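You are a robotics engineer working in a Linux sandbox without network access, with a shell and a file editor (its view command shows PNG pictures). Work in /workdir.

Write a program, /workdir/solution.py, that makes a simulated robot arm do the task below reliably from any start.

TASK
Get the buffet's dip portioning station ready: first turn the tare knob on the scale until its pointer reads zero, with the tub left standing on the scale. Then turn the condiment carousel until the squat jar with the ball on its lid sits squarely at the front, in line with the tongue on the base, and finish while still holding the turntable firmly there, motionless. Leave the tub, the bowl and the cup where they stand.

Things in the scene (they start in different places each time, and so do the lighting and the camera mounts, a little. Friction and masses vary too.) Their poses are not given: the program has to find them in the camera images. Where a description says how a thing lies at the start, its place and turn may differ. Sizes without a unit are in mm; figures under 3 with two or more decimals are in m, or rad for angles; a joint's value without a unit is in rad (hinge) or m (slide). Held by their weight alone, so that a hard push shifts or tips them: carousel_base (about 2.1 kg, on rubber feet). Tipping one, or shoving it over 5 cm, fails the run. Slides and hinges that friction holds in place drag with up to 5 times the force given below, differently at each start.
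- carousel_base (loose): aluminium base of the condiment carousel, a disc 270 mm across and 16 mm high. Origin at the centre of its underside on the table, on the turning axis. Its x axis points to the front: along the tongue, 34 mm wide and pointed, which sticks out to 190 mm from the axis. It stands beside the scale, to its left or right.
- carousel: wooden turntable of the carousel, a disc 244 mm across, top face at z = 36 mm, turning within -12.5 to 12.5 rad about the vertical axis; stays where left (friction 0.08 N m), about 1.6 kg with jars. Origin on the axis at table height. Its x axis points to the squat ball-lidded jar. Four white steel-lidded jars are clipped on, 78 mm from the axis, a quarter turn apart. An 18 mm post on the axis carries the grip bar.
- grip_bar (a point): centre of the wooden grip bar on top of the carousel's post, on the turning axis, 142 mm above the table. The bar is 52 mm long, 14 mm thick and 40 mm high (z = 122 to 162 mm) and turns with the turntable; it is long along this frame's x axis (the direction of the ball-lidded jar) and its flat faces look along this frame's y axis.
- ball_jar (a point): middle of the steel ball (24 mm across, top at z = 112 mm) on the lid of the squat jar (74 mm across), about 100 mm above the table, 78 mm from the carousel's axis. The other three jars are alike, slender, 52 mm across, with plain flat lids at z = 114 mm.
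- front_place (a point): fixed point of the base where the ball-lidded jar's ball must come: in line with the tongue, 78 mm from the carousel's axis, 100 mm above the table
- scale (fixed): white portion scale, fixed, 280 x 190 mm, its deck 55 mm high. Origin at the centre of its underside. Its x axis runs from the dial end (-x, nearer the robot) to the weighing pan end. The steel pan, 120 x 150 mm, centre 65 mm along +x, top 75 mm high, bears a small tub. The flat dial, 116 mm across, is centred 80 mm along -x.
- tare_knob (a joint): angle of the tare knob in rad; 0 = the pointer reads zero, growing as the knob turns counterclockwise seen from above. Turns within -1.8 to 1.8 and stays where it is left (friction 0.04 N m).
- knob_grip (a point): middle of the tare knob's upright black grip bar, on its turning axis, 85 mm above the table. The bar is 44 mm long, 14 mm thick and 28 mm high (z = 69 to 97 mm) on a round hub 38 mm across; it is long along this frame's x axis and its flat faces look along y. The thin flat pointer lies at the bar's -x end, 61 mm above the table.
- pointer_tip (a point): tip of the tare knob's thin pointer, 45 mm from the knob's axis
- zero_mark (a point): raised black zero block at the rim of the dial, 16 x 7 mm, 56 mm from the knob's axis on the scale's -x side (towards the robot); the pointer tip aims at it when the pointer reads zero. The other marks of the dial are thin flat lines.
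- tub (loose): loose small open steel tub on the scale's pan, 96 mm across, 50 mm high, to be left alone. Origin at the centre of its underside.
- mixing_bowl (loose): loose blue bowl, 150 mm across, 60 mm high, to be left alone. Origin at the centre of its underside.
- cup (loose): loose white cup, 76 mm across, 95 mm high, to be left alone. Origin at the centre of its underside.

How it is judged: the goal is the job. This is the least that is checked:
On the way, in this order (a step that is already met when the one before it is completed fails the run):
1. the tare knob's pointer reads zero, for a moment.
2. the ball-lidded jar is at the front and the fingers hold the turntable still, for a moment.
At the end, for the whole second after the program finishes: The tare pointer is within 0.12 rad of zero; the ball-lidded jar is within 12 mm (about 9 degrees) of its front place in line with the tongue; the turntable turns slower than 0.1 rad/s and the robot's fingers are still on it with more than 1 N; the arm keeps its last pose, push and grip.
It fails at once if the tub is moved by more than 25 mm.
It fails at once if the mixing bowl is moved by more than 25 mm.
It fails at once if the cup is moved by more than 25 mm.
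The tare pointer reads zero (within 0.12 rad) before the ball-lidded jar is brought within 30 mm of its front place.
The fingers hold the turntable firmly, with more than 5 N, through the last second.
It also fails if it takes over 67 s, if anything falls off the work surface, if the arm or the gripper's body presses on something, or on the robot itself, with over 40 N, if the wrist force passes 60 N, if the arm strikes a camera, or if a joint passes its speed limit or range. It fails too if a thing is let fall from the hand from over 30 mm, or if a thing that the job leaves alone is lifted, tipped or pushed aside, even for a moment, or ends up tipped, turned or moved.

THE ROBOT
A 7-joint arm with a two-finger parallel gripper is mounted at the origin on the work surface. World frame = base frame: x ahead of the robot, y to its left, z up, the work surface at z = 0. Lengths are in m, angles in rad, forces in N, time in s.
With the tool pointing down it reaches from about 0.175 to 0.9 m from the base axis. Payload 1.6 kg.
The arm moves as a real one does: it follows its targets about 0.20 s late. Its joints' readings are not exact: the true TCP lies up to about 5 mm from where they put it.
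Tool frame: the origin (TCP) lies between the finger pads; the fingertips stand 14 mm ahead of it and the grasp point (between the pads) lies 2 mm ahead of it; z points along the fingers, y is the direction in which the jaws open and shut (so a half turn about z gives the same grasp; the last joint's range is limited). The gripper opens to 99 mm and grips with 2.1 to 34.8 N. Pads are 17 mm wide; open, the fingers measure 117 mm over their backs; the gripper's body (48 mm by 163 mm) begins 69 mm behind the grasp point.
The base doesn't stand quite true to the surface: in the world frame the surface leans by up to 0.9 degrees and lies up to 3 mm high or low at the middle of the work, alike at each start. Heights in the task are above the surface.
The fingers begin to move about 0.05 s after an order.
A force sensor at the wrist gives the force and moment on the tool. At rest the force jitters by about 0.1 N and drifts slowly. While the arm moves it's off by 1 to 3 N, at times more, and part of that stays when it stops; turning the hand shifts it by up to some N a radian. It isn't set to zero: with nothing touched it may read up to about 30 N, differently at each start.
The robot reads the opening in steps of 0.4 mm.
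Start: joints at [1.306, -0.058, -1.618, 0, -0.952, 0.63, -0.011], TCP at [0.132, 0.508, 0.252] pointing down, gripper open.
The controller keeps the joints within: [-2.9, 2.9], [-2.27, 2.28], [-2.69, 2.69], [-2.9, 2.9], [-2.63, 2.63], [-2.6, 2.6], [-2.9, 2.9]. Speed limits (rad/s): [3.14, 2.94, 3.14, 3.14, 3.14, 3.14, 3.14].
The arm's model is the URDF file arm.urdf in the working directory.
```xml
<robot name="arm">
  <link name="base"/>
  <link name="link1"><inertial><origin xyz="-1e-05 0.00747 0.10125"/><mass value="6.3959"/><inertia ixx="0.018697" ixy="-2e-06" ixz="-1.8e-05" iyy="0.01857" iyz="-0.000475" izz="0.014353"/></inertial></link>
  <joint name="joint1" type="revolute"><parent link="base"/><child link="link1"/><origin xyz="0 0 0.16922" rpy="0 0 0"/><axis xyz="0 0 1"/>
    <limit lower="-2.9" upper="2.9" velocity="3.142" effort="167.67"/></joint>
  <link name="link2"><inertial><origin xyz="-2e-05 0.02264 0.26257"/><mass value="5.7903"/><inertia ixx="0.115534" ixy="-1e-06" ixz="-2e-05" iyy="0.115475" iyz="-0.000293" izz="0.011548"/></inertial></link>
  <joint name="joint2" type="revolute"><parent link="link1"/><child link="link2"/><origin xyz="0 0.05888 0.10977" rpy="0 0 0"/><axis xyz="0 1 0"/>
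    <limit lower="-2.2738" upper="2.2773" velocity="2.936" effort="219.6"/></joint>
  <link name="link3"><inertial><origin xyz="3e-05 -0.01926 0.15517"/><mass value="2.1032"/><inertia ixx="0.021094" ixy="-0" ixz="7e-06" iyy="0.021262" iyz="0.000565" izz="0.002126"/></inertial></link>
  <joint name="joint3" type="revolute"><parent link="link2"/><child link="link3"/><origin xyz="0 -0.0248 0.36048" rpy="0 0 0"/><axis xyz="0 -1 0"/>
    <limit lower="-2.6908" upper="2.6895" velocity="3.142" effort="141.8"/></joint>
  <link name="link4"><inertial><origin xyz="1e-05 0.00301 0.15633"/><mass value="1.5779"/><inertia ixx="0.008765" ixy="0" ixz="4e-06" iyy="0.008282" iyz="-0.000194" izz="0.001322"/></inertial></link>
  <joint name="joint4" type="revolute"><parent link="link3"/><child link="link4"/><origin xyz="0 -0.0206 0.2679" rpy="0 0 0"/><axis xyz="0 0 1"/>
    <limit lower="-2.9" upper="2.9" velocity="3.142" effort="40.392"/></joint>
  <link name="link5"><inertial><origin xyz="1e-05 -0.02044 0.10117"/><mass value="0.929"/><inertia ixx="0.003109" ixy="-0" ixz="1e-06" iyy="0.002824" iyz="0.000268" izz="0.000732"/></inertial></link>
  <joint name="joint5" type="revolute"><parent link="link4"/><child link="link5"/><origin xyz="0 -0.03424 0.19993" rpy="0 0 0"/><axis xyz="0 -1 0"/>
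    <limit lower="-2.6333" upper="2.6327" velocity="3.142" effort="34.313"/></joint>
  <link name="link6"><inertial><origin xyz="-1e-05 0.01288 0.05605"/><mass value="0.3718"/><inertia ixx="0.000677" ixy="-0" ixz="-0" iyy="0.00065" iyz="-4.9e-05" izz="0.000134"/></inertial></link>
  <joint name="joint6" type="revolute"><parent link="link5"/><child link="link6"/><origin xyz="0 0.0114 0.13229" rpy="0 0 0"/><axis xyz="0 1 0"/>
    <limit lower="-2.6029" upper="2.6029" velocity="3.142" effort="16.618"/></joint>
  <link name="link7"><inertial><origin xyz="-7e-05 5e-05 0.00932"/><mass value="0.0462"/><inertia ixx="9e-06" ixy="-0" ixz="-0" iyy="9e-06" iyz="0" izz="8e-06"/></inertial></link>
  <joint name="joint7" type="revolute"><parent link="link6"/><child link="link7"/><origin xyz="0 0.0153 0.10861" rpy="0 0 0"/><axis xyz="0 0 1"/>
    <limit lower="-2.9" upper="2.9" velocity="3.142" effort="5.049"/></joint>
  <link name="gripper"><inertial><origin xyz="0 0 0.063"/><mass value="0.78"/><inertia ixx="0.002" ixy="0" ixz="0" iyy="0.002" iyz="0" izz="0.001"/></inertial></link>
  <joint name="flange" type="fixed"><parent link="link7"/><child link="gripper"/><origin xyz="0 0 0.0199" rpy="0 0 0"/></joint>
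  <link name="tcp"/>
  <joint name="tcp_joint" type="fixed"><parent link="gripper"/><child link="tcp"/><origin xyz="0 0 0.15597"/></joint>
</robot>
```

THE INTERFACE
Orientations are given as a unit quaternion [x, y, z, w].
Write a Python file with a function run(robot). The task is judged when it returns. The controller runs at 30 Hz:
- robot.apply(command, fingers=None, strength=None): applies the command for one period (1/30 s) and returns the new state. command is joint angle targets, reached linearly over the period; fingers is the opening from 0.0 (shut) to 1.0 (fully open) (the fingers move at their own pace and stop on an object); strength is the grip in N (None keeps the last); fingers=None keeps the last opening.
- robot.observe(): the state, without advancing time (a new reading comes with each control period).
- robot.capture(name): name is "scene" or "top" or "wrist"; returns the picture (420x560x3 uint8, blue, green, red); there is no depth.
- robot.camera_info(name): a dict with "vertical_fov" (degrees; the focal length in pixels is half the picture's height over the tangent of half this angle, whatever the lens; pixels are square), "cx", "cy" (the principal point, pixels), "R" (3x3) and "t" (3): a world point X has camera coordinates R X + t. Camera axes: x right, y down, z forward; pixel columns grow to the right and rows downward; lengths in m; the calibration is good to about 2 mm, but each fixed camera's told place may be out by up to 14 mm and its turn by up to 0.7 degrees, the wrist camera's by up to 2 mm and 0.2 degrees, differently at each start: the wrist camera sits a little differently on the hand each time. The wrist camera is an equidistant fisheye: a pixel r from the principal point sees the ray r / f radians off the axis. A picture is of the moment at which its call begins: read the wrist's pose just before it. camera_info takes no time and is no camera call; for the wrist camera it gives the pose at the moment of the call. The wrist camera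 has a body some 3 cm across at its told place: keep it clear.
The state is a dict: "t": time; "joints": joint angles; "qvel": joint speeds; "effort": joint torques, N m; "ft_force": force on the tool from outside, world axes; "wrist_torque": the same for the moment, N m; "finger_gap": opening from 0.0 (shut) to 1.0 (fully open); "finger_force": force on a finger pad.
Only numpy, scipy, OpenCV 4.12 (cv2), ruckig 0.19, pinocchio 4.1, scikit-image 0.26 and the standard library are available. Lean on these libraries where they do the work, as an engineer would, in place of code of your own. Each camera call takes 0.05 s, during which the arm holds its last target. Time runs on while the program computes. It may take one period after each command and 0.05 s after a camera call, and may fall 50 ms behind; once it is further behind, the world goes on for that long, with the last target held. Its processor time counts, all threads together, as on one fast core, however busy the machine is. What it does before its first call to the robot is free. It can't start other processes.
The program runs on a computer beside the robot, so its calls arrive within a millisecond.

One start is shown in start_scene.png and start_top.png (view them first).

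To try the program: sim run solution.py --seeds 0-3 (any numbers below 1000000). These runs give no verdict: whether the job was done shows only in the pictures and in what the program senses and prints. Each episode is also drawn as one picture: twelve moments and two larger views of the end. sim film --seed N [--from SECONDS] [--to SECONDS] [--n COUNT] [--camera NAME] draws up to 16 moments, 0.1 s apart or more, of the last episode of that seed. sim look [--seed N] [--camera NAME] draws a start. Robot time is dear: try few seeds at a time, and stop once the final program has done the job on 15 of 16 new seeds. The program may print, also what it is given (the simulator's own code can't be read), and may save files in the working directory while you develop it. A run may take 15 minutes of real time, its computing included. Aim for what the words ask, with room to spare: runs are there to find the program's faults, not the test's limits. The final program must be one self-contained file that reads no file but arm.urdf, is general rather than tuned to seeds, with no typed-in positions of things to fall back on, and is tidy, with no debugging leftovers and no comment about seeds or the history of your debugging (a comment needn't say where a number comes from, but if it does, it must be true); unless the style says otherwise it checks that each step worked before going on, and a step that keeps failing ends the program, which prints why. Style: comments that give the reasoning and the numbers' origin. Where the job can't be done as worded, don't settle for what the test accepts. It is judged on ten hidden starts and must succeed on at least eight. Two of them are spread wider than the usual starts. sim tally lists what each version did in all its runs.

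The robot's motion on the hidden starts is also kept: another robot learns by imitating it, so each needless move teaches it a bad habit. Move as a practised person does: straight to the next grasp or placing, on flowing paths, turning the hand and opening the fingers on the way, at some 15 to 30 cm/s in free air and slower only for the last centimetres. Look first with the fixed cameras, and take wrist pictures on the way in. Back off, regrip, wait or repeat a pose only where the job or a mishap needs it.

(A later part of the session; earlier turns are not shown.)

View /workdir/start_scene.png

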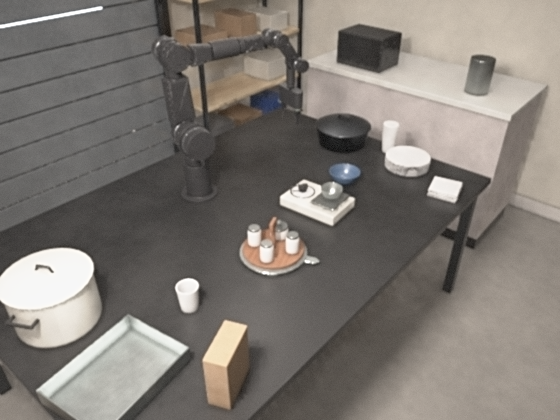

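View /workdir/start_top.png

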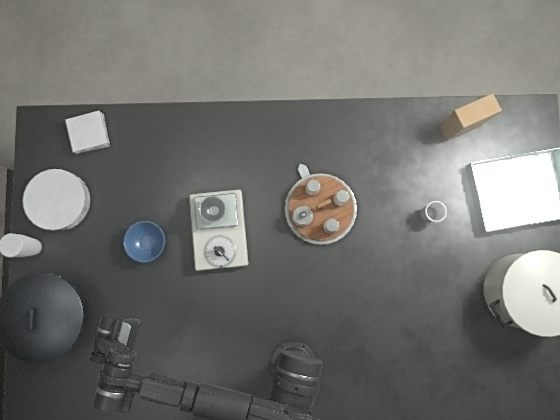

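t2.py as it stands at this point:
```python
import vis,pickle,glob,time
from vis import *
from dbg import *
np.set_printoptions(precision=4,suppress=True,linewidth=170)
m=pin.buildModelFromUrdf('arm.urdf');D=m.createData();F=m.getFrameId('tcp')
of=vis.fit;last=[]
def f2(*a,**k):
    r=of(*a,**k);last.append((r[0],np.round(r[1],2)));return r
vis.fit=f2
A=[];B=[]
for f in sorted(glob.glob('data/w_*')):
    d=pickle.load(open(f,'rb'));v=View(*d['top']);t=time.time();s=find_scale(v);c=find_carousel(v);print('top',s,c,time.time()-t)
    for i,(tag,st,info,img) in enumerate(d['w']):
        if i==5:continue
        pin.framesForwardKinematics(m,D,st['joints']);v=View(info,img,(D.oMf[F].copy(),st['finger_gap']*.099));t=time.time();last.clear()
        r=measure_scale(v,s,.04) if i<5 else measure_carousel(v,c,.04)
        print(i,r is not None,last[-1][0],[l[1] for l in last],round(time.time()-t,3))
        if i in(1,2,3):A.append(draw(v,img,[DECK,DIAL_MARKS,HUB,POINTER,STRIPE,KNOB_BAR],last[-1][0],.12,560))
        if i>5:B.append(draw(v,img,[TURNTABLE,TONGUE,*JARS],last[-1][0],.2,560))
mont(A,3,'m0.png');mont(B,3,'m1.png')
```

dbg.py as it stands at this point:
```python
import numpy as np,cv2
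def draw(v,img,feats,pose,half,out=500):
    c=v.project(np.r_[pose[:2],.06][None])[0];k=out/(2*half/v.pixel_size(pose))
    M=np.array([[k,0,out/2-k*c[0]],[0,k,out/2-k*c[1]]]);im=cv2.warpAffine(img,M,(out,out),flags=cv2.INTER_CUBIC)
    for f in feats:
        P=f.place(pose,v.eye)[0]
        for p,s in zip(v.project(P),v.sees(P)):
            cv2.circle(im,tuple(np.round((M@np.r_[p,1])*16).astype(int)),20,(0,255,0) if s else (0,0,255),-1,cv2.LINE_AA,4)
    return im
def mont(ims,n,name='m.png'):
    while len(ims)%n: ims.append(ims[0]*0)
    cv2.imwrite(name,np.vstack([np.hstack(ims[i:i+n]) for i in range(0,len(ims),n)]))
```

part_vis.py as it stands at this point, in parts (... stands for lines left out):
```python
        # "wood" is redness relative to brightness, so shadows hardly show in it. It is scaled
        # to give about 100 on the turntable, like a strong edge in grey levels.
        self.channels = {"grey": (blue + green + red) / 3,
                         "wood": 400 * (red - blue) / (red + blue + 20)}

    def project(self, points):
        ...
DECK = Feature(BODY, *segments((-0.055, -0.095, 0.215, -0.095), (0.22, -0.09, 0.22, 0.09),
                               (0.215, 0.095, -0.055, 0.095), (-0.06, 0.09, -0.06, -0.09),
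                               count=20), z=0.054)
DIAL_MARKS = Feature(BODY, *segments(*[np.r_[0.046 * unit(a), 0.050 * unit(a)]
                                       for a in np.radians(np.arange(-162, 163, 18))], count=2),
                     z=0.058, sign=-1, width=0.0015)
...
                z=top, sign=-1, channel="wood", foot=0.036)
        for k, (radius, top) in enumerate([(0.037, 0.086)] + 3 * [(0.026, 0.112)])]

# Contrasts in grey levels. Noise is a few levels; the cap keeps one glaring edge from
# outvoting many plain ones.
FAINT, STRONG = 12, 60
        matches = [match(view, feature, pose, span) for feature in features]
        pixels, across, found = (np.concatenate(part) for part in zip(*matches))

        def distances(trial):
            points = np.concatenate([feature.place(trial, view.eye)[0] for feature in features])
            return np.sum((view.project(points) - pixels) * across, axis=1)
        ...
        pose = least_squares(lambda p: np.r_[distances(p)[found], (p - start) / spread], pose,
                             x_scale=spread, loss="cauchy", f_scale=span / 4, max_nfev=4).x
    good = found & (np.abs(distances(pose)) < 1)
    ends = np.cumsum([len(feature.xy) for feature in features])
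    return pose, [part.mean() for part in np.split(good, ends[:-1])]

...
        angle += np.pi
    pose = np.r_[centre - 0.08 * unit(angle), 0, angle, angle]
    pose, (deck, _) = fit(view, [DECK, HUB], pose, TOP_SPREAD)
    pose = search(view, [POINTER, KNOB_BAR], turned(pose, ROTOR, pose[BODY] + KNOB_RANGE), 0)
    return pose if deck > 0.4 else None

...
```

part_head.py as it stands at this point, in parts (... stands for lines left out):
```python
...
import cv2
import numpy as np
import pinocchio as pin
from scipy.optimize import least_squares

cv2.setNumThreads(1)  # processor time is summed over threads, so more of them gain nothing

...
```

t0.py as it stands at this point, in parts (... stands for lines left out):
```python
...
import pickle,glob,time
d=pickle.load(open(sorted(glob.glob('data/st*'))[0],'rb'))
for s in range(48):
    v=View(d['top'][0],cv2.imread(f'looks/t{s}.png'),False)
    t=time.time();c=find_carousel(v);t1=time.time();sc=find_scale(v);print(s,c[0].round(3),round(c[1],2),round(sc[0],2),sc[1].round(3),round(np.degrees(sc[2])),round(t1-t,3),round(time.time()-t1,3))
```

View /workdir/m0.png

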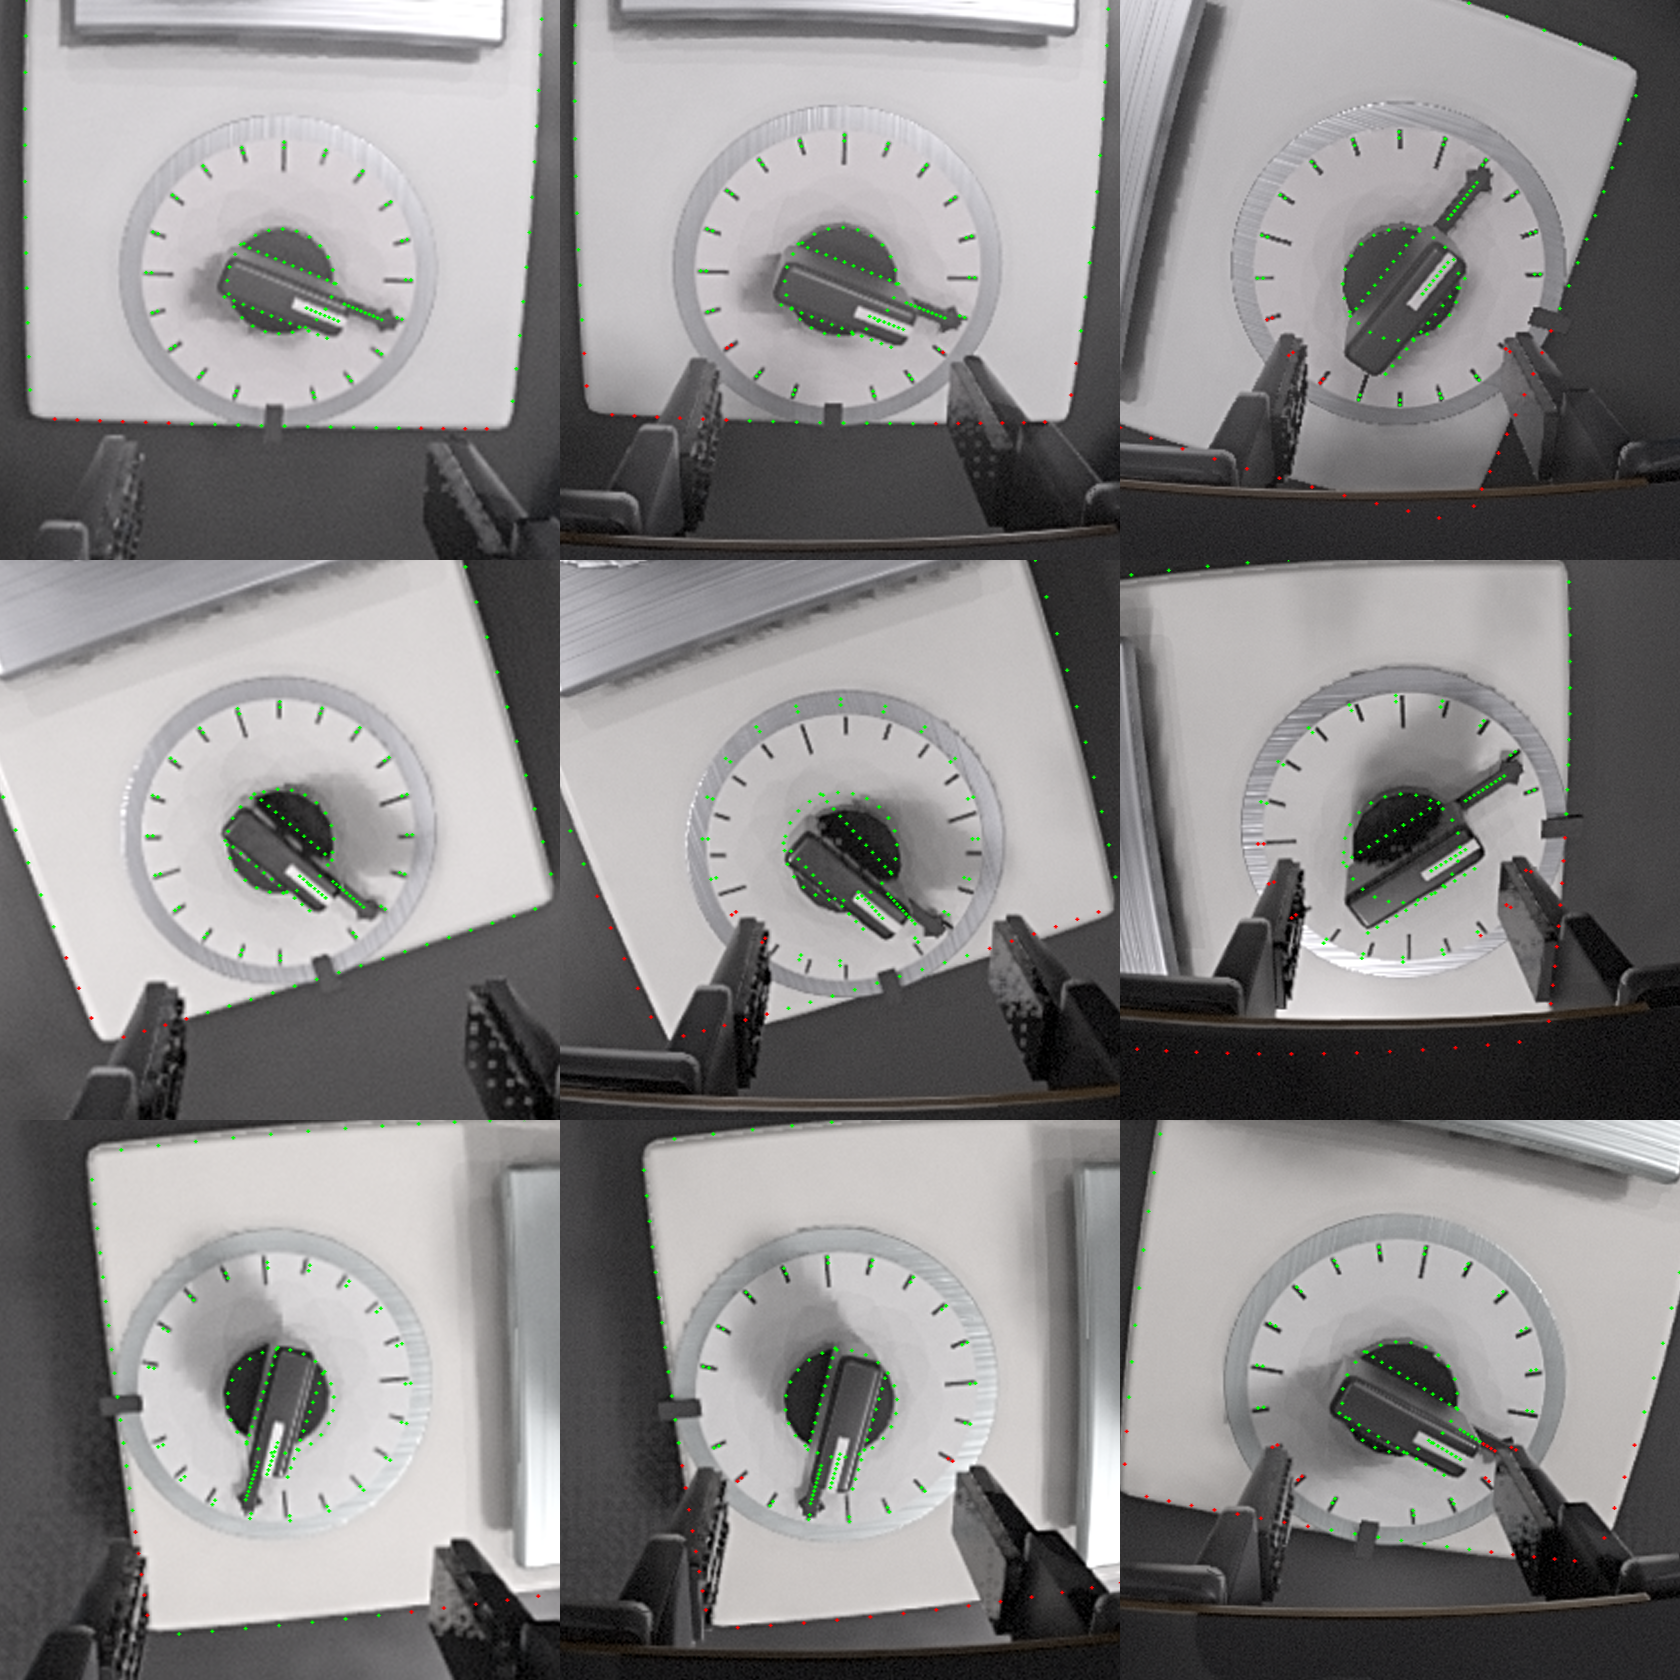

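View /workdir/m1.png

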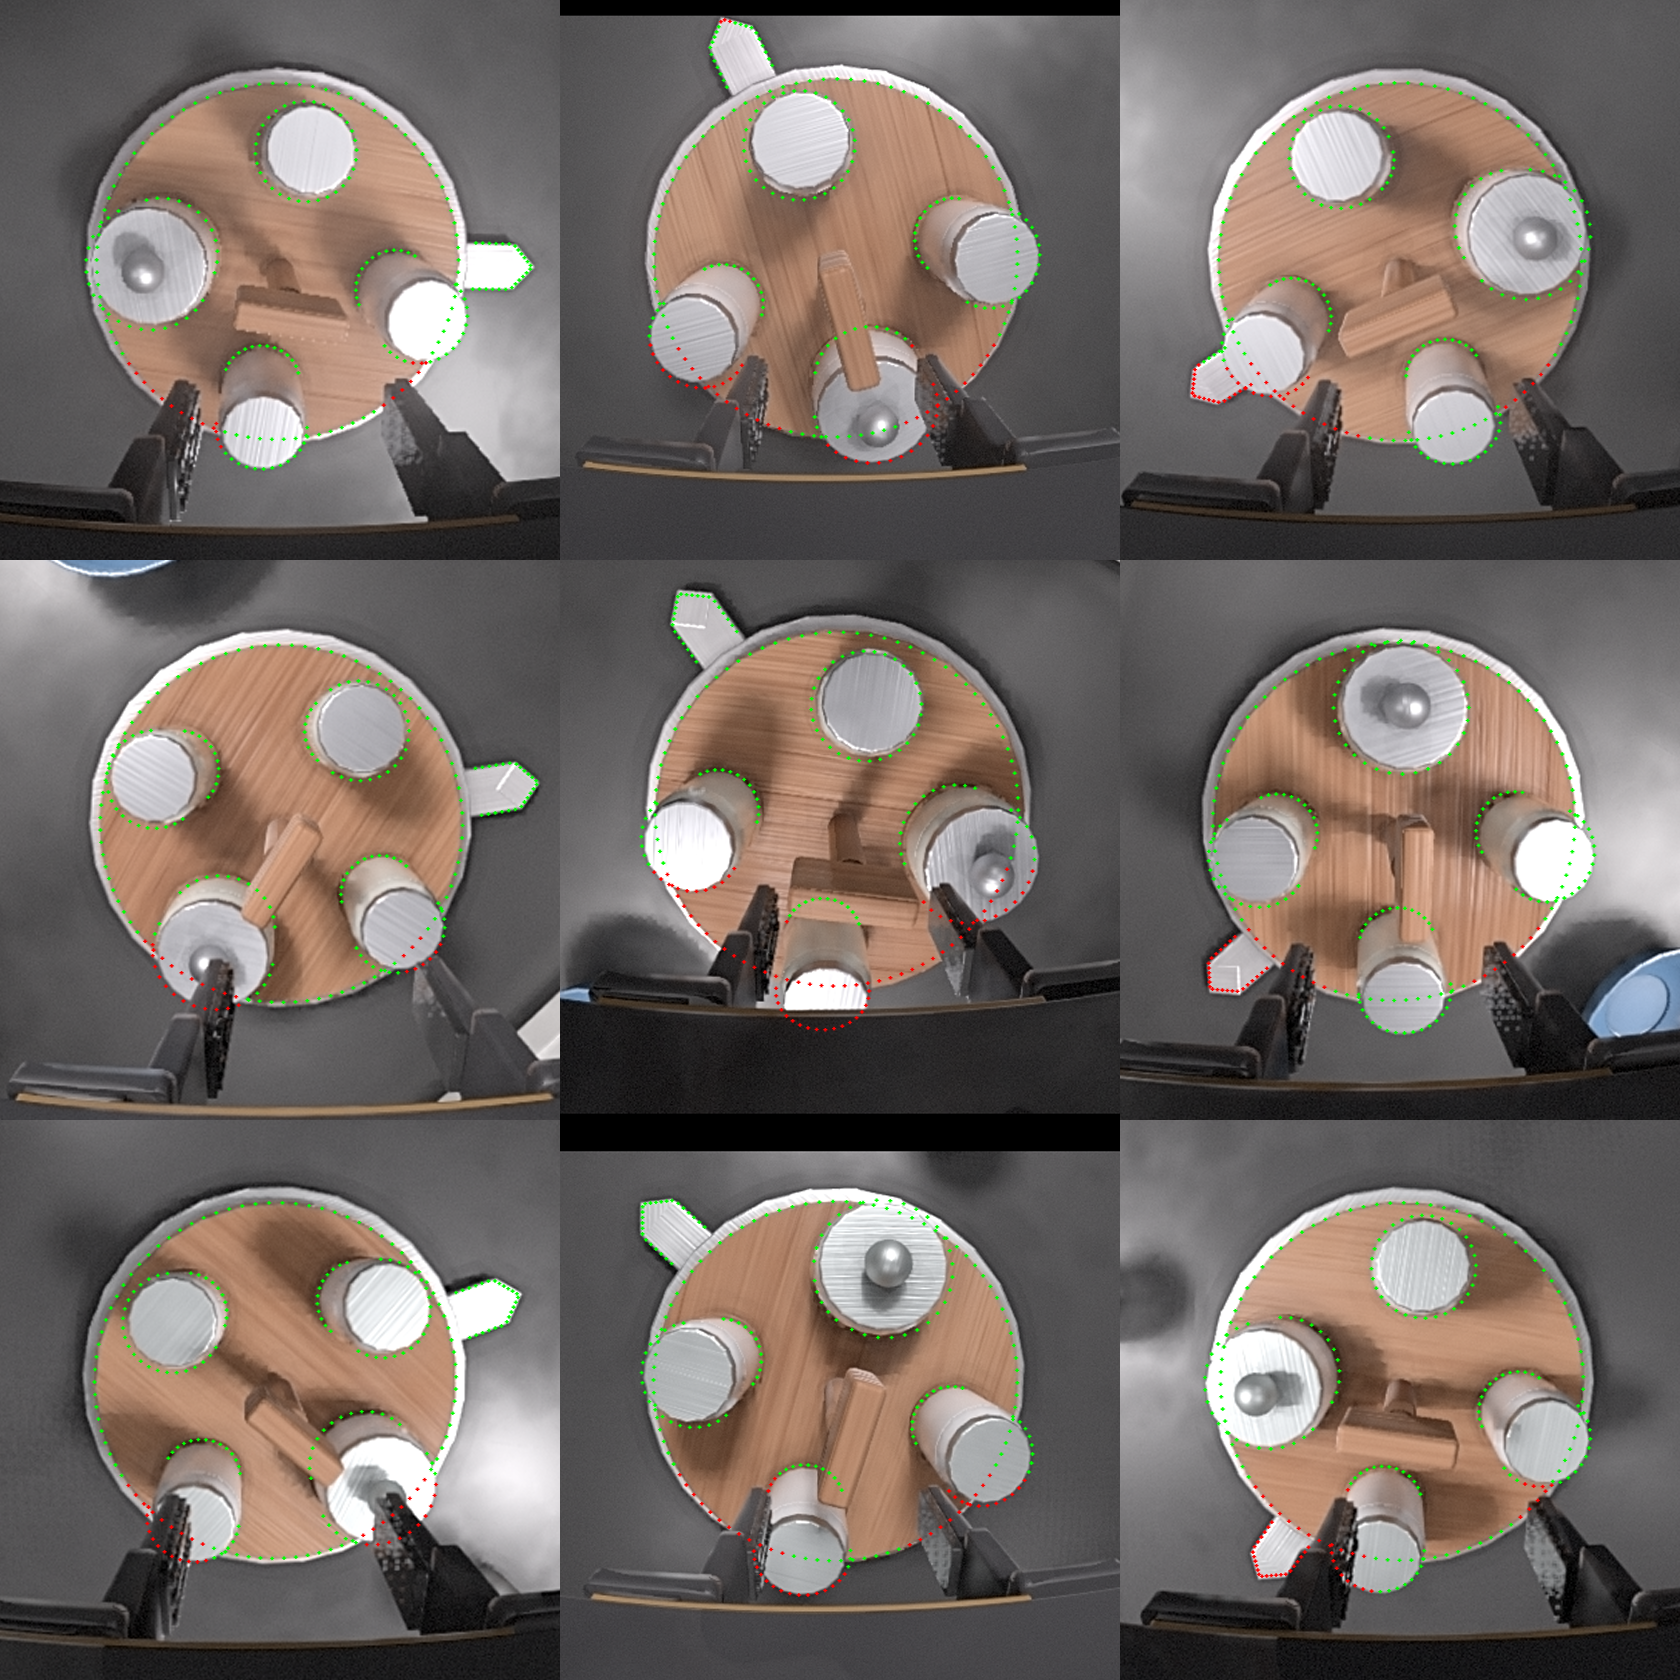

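```bash
cd /workdir; python3 - <<'E'
s=open('part_vis.py').read()
a=s.index("        def distances(trial):");b=s.index("    ends = np.cumsum")
s=s[:a]+'''        # One linearisation a round is enough, as the pose moves by a few pixels at most.
        trials = pose + np.vstack([np.zeros(5), 1e-5 * np.eye(5)])
        points = np.concatenate([feature.place(trials, view.eye)[0] for feature in features], 1)
        distances = np.sum((view.project(points) - pixels) * across, axis=-1)
        slopes = (distances[1:] - distances[0]).T / 1e-5
        misses = np.zeros(len(found))
        for _ in range(6):  # Cauchy weights let go of points that found a shadow or a neighbour
            weights = found / np.hypot(1, misses / (span / 4))
            step = np.linalg.lstsq(np.vstack([slopes * weights[:, None], np.diag(1 / spread)]),
                                   np.r_[-distances[0] * weights, (start - pose) / spread])[0]
            misses = distances[0] + slopes @ step
        pose = pose + step
    good = found & (np.abs(misses) < 1)
'''+s[b:]
s=s.replace('''"wood": 400 * (red - blue) / (red + blue + 20)}''','''"wood": 400 * (red - blue) / (red + blue + 20),
                         "steel": 2 * blue - red}''')
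a=s.index("JARS = [");b=s.index("# Contrasts in")
s=s[:a]+'''LIDS = [Feature(ROTOR, *circle(0.078 * unit(k * np.pi / 2), radius, 32), z=top, channel="steel")
        for k, (radius, top) in enumerate([(0.034, 0.088)] + 3 * [(0.024, 0.114)])]

'''+s[b:]
s=s.replace('JARS','LIDS').replace("0.046 * unit(a), 0.050","0.043 * unit(a), 0.048").replace("[POINTER, KNOB_BAR], turned","[POINTER], turned")
open('part_vis.py','w').write(s)
s=open('part_head.py').read().replace("from scipy.optimize import least_squares\n","");open('part_head.py','w').write(s)
E
cat part_head.py part_vis.py > vis.py; sed -i 's/JARS/LIDS/' t2.py; python3 t2.py
cat > t3.py <<'E'
import vis,pickle,glob,time,sys
from vis import *
from dbg import *
d=pickle.load(open(sorted(glob.glob('data/st*'))[0],'rb'))
of=vis.fit;last=[]
def f2(*a,**k):
    r=of(*a,**k);last.append((r[0],np.round(r[1],2)));return r
vis.fit=f2
A=[];B=[]
for s in range(int(sys.argv[1]),int(sys.argv[2])):
    img=cv2.imread(f'looks/t{s}.png');v=View(d['top'][0],img);last.clear()
    a=find_scale(v);la=last[-1];b=find_carousel(v);print(s,la[1],last[-1][1],a is not None and round(wrap(a[4]-a[3]),2),b is not None and round(wrap(b[4]-b[3]),2))
    A.append(draw(v,img,[POINTER,HUB],a if a is not None else la[0],.08,200));B.append(draw(v,img,[TURNTABLE,TONGUE,LIDS[0]],last[-1][0],.21,200))
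mont(A,8,'m2.png');mont(B,8,'m3.png')
E
python3 t3.py 0 48
```

View /workdir/m1.png

View /workdir/m2.png

View /workdir/m3.png

```text
top [ 0.5563 -0.2776 -0.      0.0256  1.2506] [ 0.574   0.1715 -0.      6.0157  2.7111] 0.13918519020080566
0 False [ 0.562  -0.2855  0.0066  0.008   1.1506] [array([0.56, 0.25]), array([0.64, 0.05]), array([0.9 , 0.  , 0.25])] 0.02
1 True [ 0.5587 -0.2826 -0.0064  0.0135  1.2251] [array([0.56, 0.71]), array([0.56, 0.95]), array([0.9 , 1.  , 0.17])] 0.028
2 True [ 0.5586 -0.2829 -0.0064  0.0138  1.2284] [array([0.41, 0.62]), array([0.44, 0.89]), array([0.6 , 1.  , 0.12])] 0.028
3 True [ 0.5624 -0.2827 -0.0027  0.012   1.2242] [array([0.4 , 0.29]), array([0.3 , 0.79]), array([0.9 , 1.  , 0.08])] 0.029
4 True [ 0.56   -0.2818 -0.0062  0.0101  1.2194] [array([0.66, 0.67]), array([0.66, 0.95]), array([0.9 , 1.  , 0.25])] 0.025
6 True [ 0.5741  0.1656 -0.0056  6.0095  2.7095] [array([0.6 , 1.  , 0.5 , 0.38, 0.31, 0.5 ])] 0.024
7 True [ 0.5768  0.1692 -0.0057  6.0092  2.7118] [array([0.54, 0.58, 0.34, 0.28, 0.53, 0.28])] 0.024
8 True [ 0.5794  0.1665 -0.0063  6.0063  2.7052] [array([0.61, 0.17, 0.66, 0.31, 0.16, 0.31])] 0.024
top [ 0.6392 -0.0844  0.      0.6834  1.2834] [ 0.5119  0.2582 -0.      0.0657  4.0307] 0.13100695610046387
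0 True [ 0.6331 -0.0839 -0.0069  0.6928  1.2905] [array([0.66, 0.75]), array([0.66, 0.37]), array([1.  , 1.  , 0.29])] 0.027
1 True [ 0.633  -0.0836 -0.0069  0.6885  1.2433] [array([0.65, 0.71]), array([0.64, 0.95]), array([0.8 , 1.  , 0.38])] 0.027
2 True [ 0.6326 -0.0842 -0.0072  0.6881  1.2495] [array([0.46, 0.67]), array([0.44, 0.84]), array([0.4 , 1.  , 0.12])] 0.028
3 True [ 0.6338 -0.0811 -0.0038  0.6881  1.2503] [array([0.38, 0.25]), array([0.25, 0.71]), array([0.9 , 1.  , 0.08])] 0.029
4 True [ 0.6329 -0.0822 -0.0066  0.6869  1.2452] [array([0.71, 0.71]), array([0.71, 0.97]), array([0.9 , 1.  , 0.33])] 0.029
6 True [ 0.5016  0.2571 -0.0057  0.0729  4.0492] [array([0.81, 1.  , 0.41, 0.19, 0.62, 0.16])] 0.026
7 False [ 0.5003  0.2613 -0.0025  0.0645  4.0529] [array([0.37, 1.  , 0.38, 0.34, 0.25, 0.  ])] 0.026
8 True [ 0.504   0.2613 -0.0058  0.0657  4.0395] [array([0.59, 0.  , 0.66, 0.19, 0.5 , 0.31])] 0.024
top [ 0.619   0.2648  0.     -0.5735  0.6515] [ 0.598  -0.2251 -0.      5.7334  4.6545] 0.13272666931152344
0 True [ 0.6135  0.2577 -0.0037 -0.5692  0.6512] [array([0.45, 0.5 ]), array([0.57, 0.97]), array([0.9 , 0.38, 0.38])] 0.026
1 True [ 0.6133  0.2581 -0.0066 -0.5653  0.677 ] [array([0.64, 0.79]), array([0.64, 0.97]), array([0.8 , 1.  , 0.12])] 0.027
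2 True [ 0.6139  0.2581 -0.0038 -0.5687  0.6679] [array([0.49, 0.46]), array([0.41, 0.84]), array([0.9 , 1.  , 0.25])] 0.029
3 True [ 0.6128  0.2593 -0.0067 -0.5666  0.6929] [array([0.35, 0.54]), array([0.34, 0.79]), array([0.1 , 1.  , 0.08])] 0.028
4 True [ 0.6131  0.2588 -0.0068 -0.5651  0.7167] [array([0.74, 0.75]), array([0.74, 0.97]), array([0.  , 1.  , 0.25])] 0.03
6 True [ 0.5986 -0.235  -0.005   5.7323  4.6385] [array([0.5 , 1.  , 0.31, 0.31, 0.56, 0.12])] 0.02
7 True [ 0.599  -0.2338 -0.0046  5.7315  4.6342] [array([0.49, 0.5 , 0.22, 0.41, 0.06, 0.34])] 0.016
8 True [ 0.6002 -0.236  -0.0051  5.7334  4.6509] [array([0.44, 0.  , 0.75, 0.28, 0.38, 0.62])] 0.026
0 [0.99 0.83] [0.96 1.   1.   0.66 0.62 0.97] 0.6 -2.32
1 [0.98 0.88] [0.62 1.   0.75 0.44 0.69 0.72] 0.7 3.08
2 [0.98 0.79] [0.96 1.   0.88 0.56 0.88 0.75] 0.97 -1.25
3 [0.99 0.88] [0.78 1.   1.   0.81 0.66 0.81] 1.28 2.18
4 [0.99 0.67] [0.81 1.   0.88 0.69 0.44 0.44] 1.35 -2.33
5 [1.   0.83] [0.72 1.   0.47 0.62 0.72 0.59] 0.7 -1.29
6 [1.   0.88] [0.9  1.   0.53 0.78 0.91 0.81] 0.58 1.61
7 [1.   0.88] [0.8  1.   0.72 0.69 0.66 0.97] 0.55 -2.57
8 [1.   0.88] [0.86 1.   0.66 0.69 0.69 0.88] 0.6 2.49
9 [0.91 0.83] [0.67 1.   0.44 0.69 1.   0.66] 1.2 -0.76
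10 [0.99 0.92] [0.77 1.   0.5  0.88 0.75 0.47] 1.2 2.19
11 [0.96 0.88] [0.86 1.   0.78 0.78 0.66 0.66] 0.65 -2.89
12 [0.99 0.88] [0.6  1.   0.72 0.81 0.78 0.84] 1.22 -1.08
13 [0.92 0.88] [0.6  1.   0.62 0.84 1.   0.75] 1.12 -0.79
14 [1.   0.83] [0.94 1.   0.75 0.81 1.   0.97] 1.18 -2.89
15 [0.84 0.88] [0.54 1.   0.94 0.97 0.84 0.84] 1.22 2.98
16 [0.96 0.88] [0.92 1.   0.84 0.81 0.78 0.88] 0.7 -2.83
17 [0.99 0.92] [0.74 1.   0.97 0.78 0.75 0.84] 0.9 -2.81
18 [1.   0.88] [0.71 1.   0.72 0.88 0.72 0.91] 0.97 -1.73
19 [0.99 0.88] [0.58 1.   1.   0.69 0.69 1.  ] 0.5 -1.87
20 [1.   0.83] [0.78 1.   1.   0.66 0.84 0.97] 0.98 -2.91
21 [0.99 0.92] [0.94 1.   1.   1.   0.97 0.56] 1.0 2.84
22 [1.   0.83] [0.93 1.   0.97 1.   0.91 0.59] 0.58 1.03
23 [0.79 0.92] [0.6  1.   0.84 0.88 0.59 0.81] 0.97 -2.96
24 [1.   0.88] [0.86 1.   0.66 0.69 0.75 0.75] 0.83 -2.08
25 [0.79 0.92] [0.62 1.   1.   0.78 0.66 0.81] 0.55 -2.28
26 [1.   0.83] [0.93 1.   0.72 0.66 0.62 0.88] 1.28 -2.03
27 [1.   0.83] [0.96 1.   0.81 1.   0.97 0.75] 1.2 0.84
28 [0.92 0.96] [0.52 1.   0.56 0.59 0.78 0.69] 0.73 1.77
29 [1.   0.88] [0.92 1.   1.   1.   0.97 0.97] 0.75 3.12
30 [1.   0.92] [0.93 1.   0.59 0.72 0.88 0.78] 0.97 1.16
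31 [0.99 0.88] [0.53 1.   0.66 0.62 0.72 0.84] 0.88 -2.49
32 [1.   0.88] [0.83 1.   0.47 0.88 0.75 0.66] 1.2 0.74
33 [0.99 0.88] [0.94 1.   0.5  0.66 0.66 0.72] 0.48 -0.99
34 [0.74 0.88] [0.61 1.   0.75 0.81 0.72 0.59] 0.73 -2.32
35 [0.99 0.83] [0.94 1.   0.81 0.72 0.72 0.75] 0.6 2.7
36 [1.   0.88] [0.8  1.   0.62 0.91 1.   0.94] 0.97 0.8
37 [1.   0.83] [0.99 1.   0.66 0.69 0.66 0.66] 1.0 2.66
38 [1.   0.83] [1.   1.   1.   0.94 0.84 1.  ] 0.97 -2.48
39 [0.96 0.79] [0.43 0.83 1.   0.81 0.72 0.75] 0.68 1.94
40 [0.98 0.92] [0.64 1.   0.97 0.72 0.72 0.78] 0.77 -2.98
41 [0.99 0.79] [0.97 1.   0.88 0.62 0.81 0.97] 0.95 -1.79
42 [1.   0.92] [0.84 1.   0.88 0.75 0.78 1.  ] 0.73 -0.86
43 [0.99 0.88] [0.99 1.   0.66 0.62 0.47 0.69] 1.25 -2.68
44 [1.   0.92] [0.76 1.   0.81 0.97 0.91 0.88] 1.2 1.12
45 [1.   0.75] [0.97 1.   0.62 0.88 0.66 0.78] 0.58 -2.15
46 [0.96 0.92] [0.61 1.   0.5  0.75 0.75 0.59] 1.22 0.73
47 [0.99 0.88] [1. 1. 1. 1. 1. 1.] 0.48 -2.89
```

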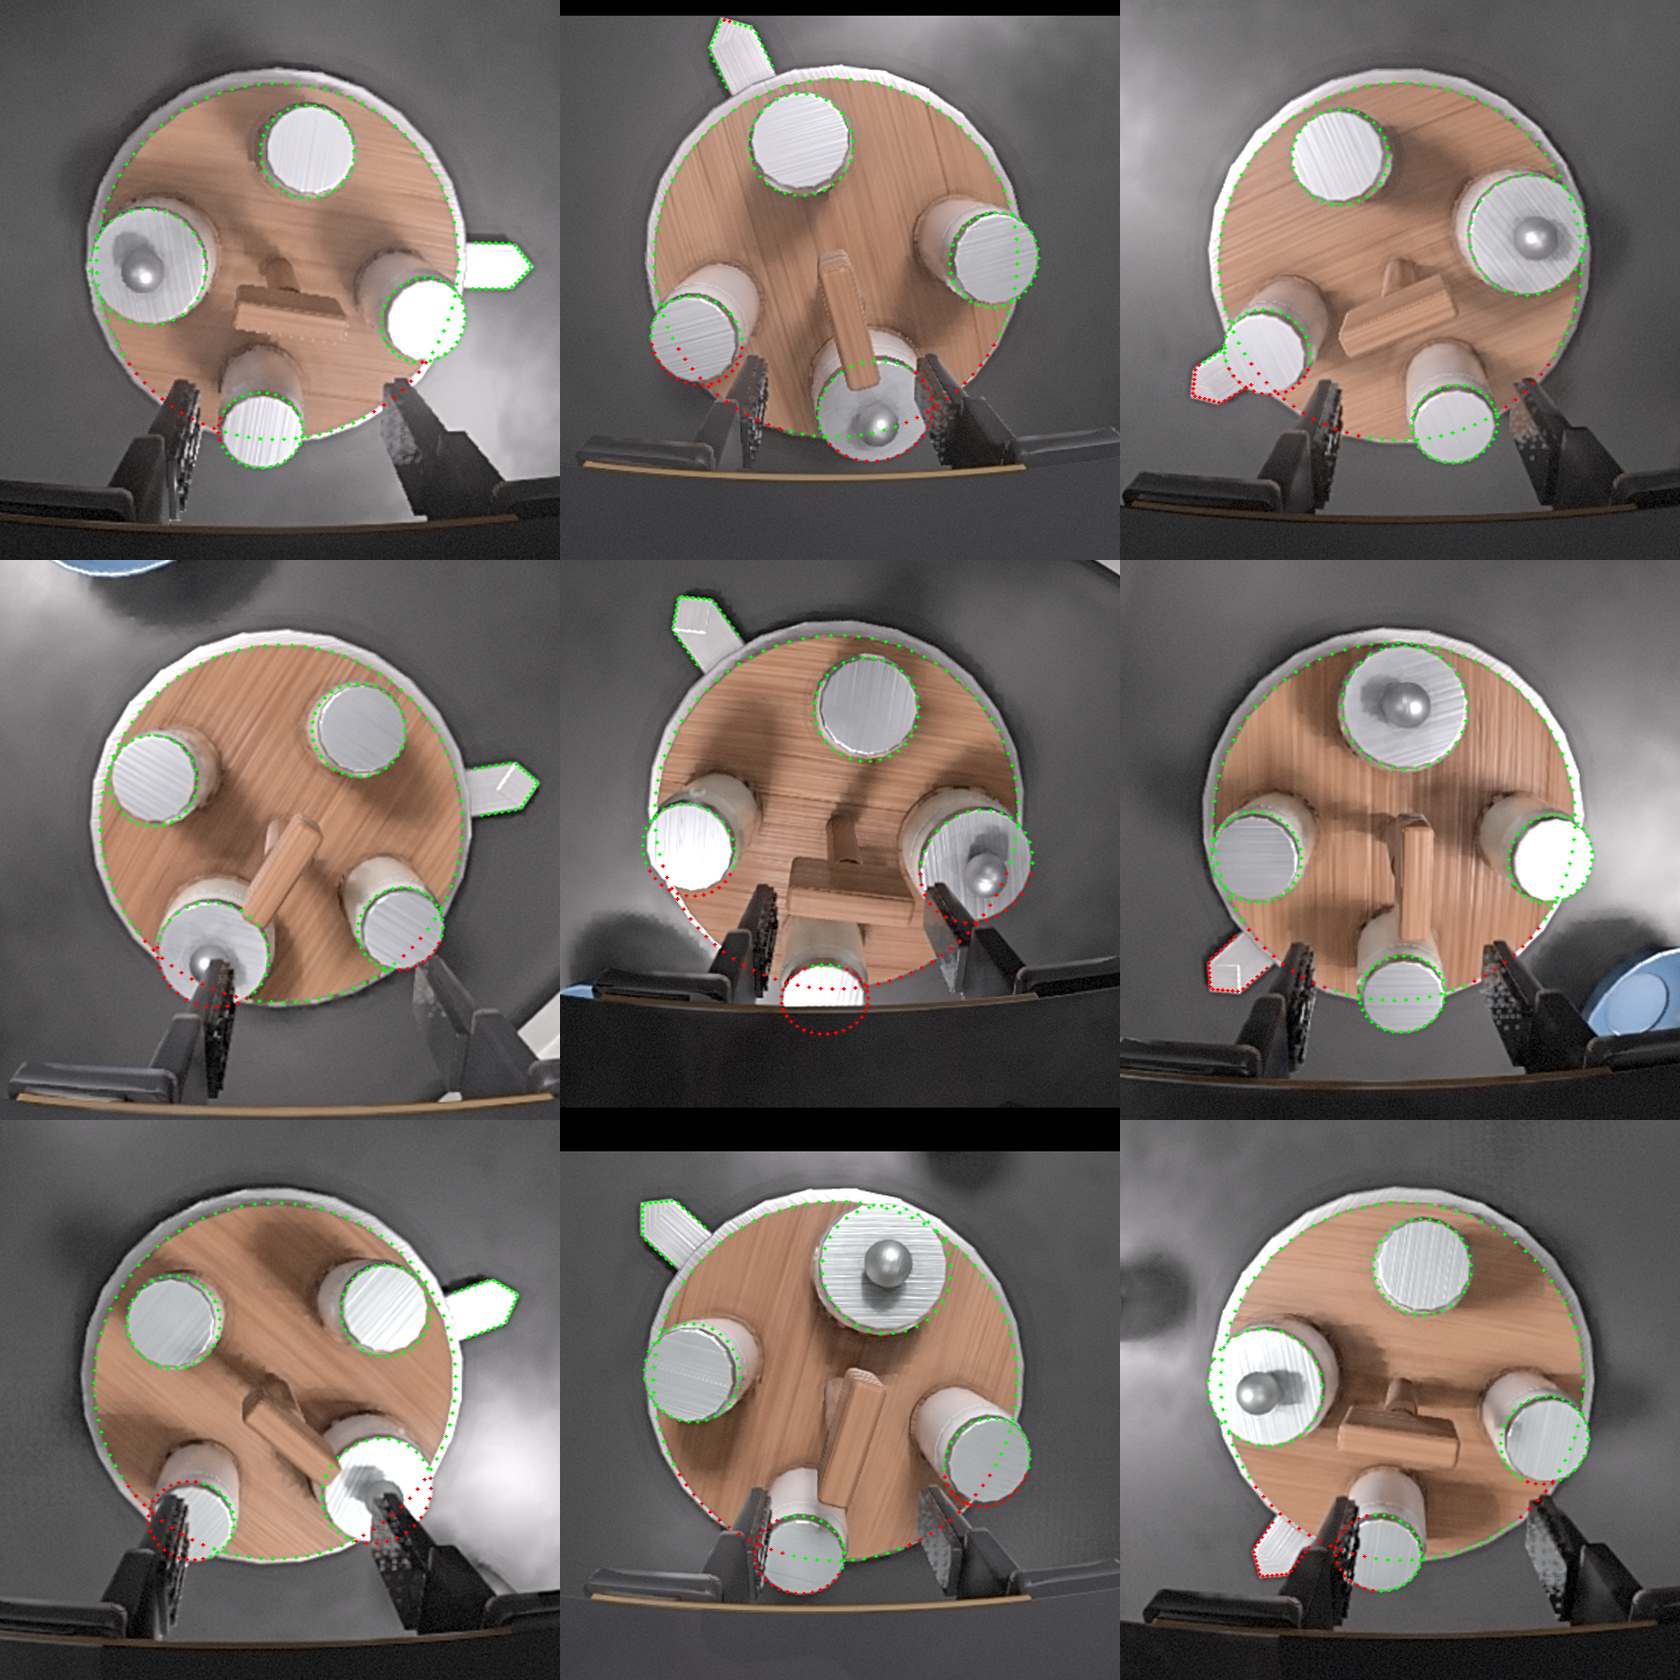

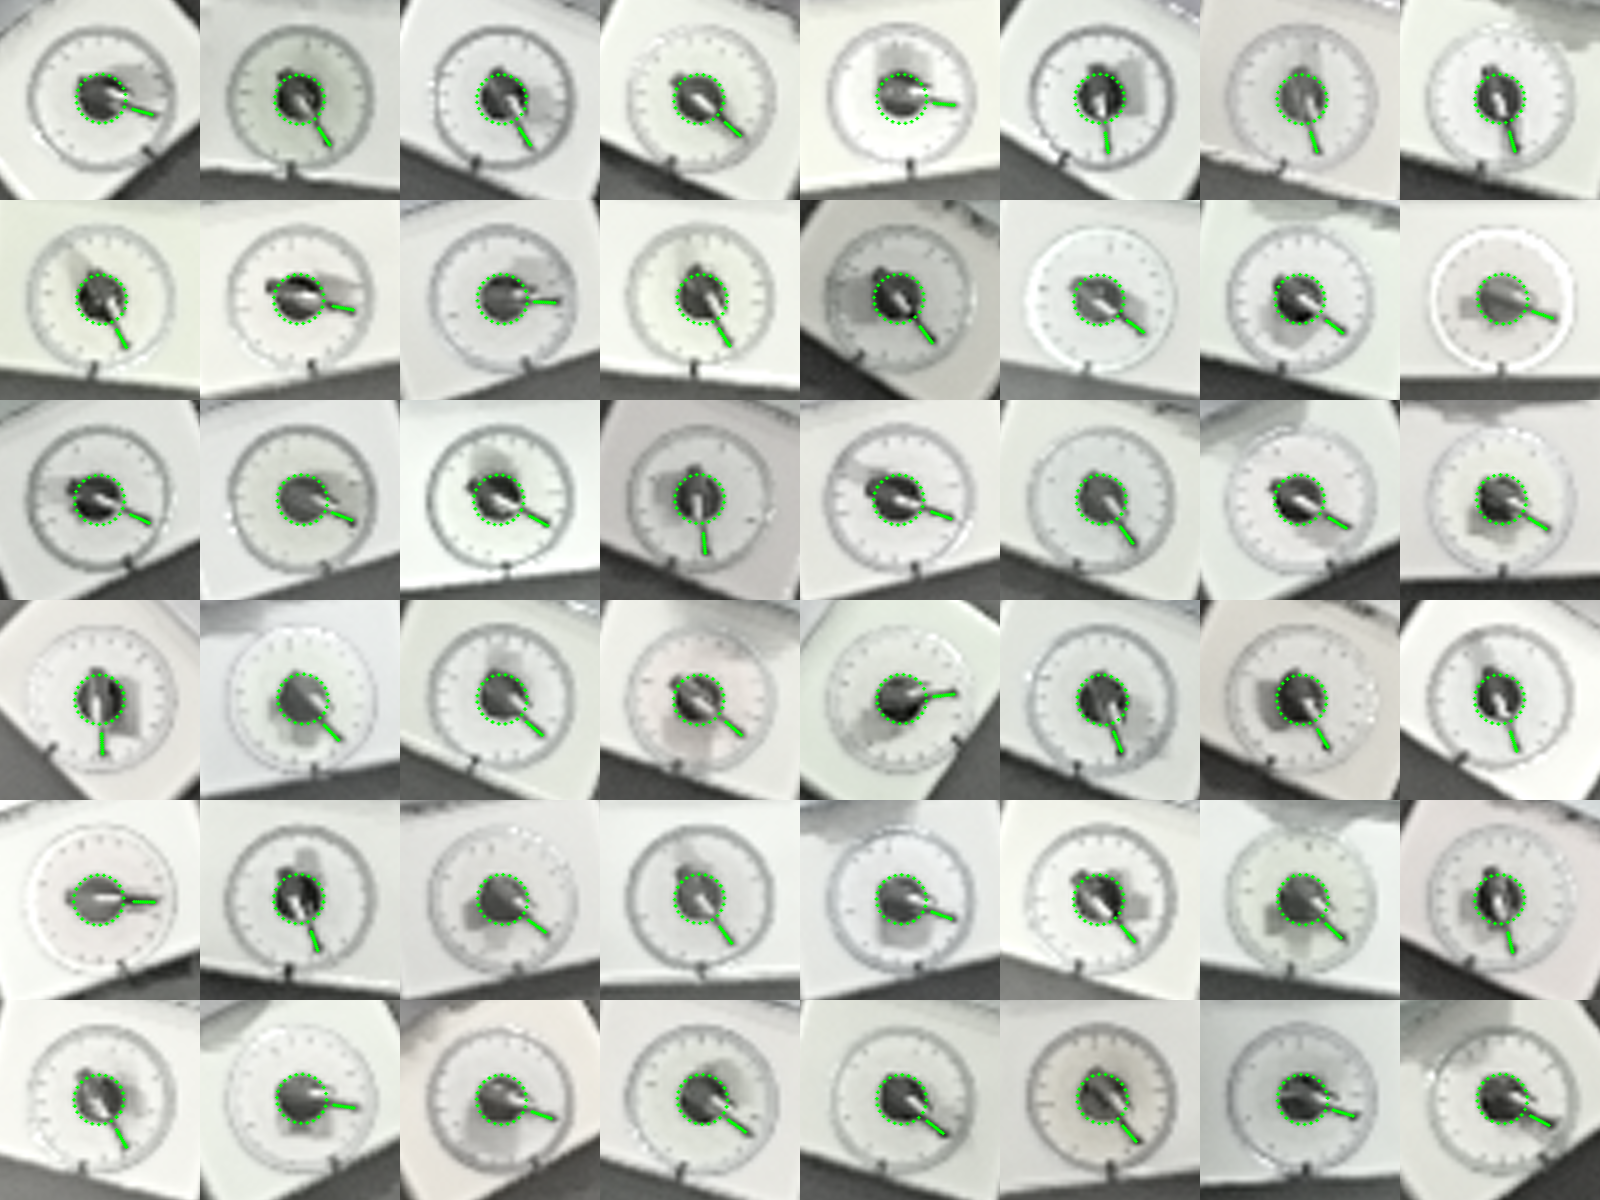

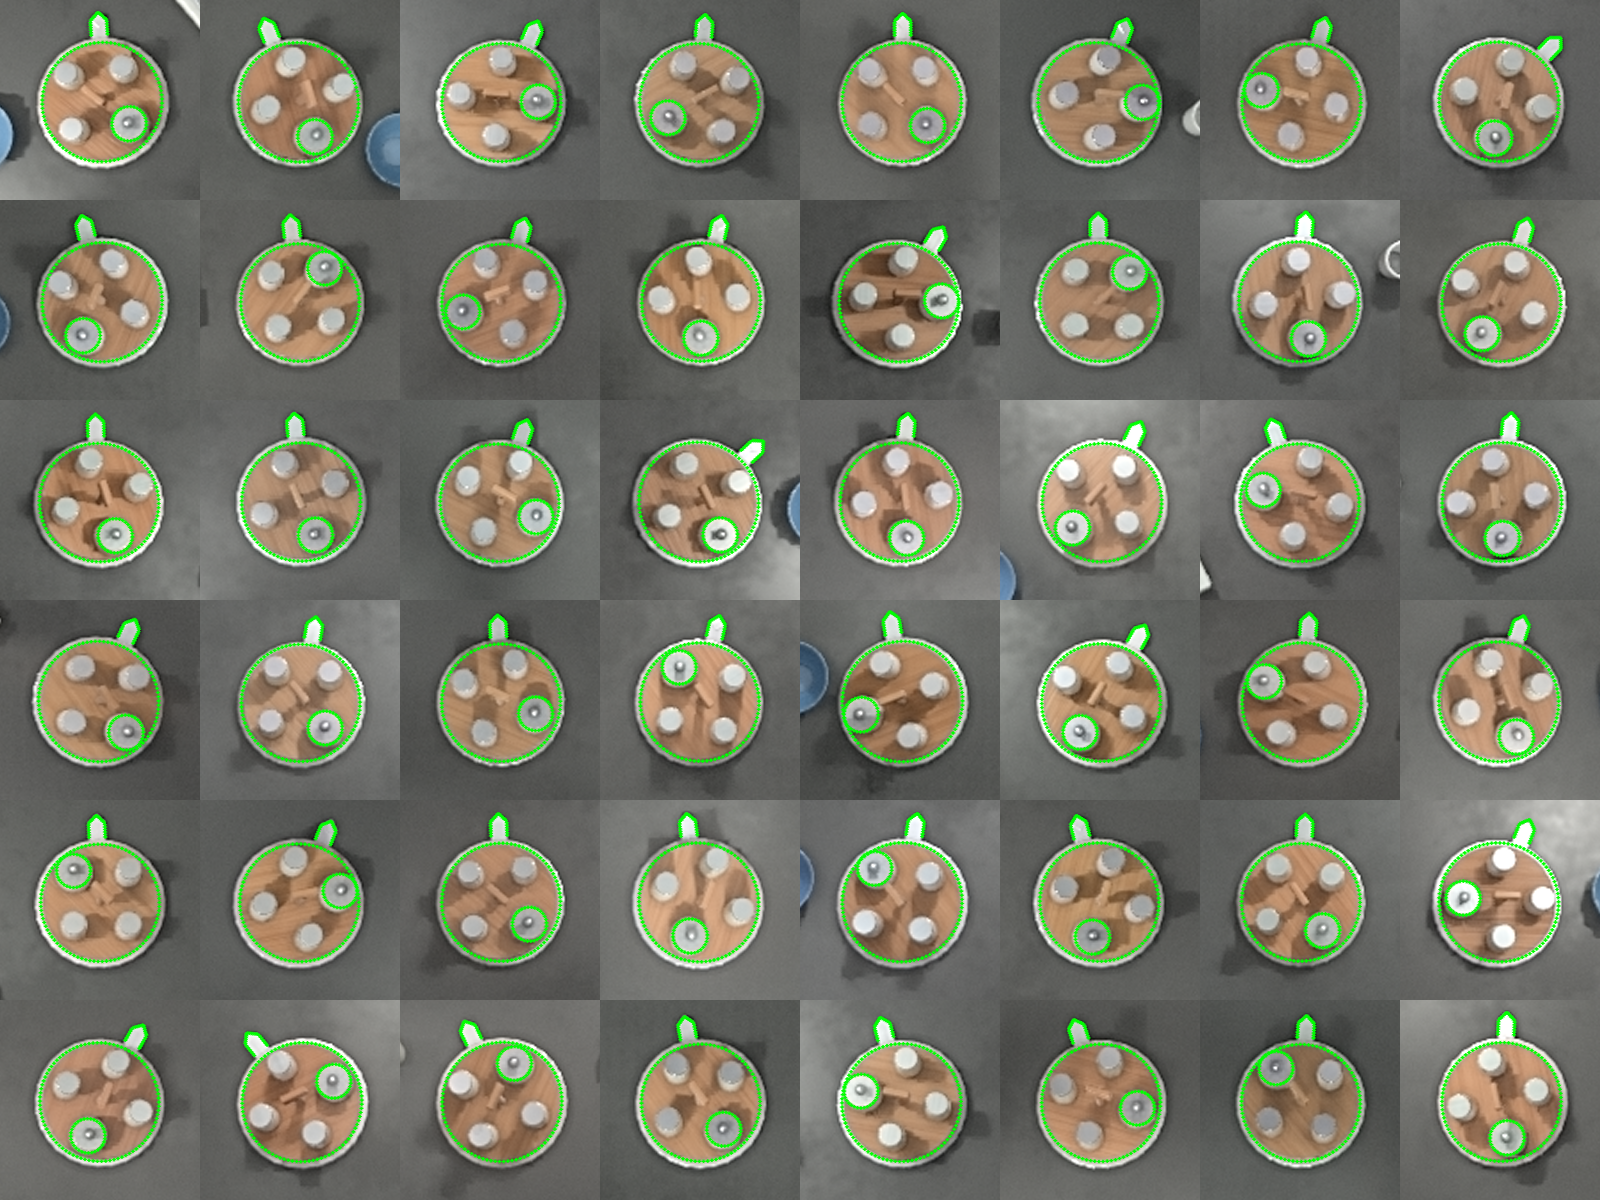

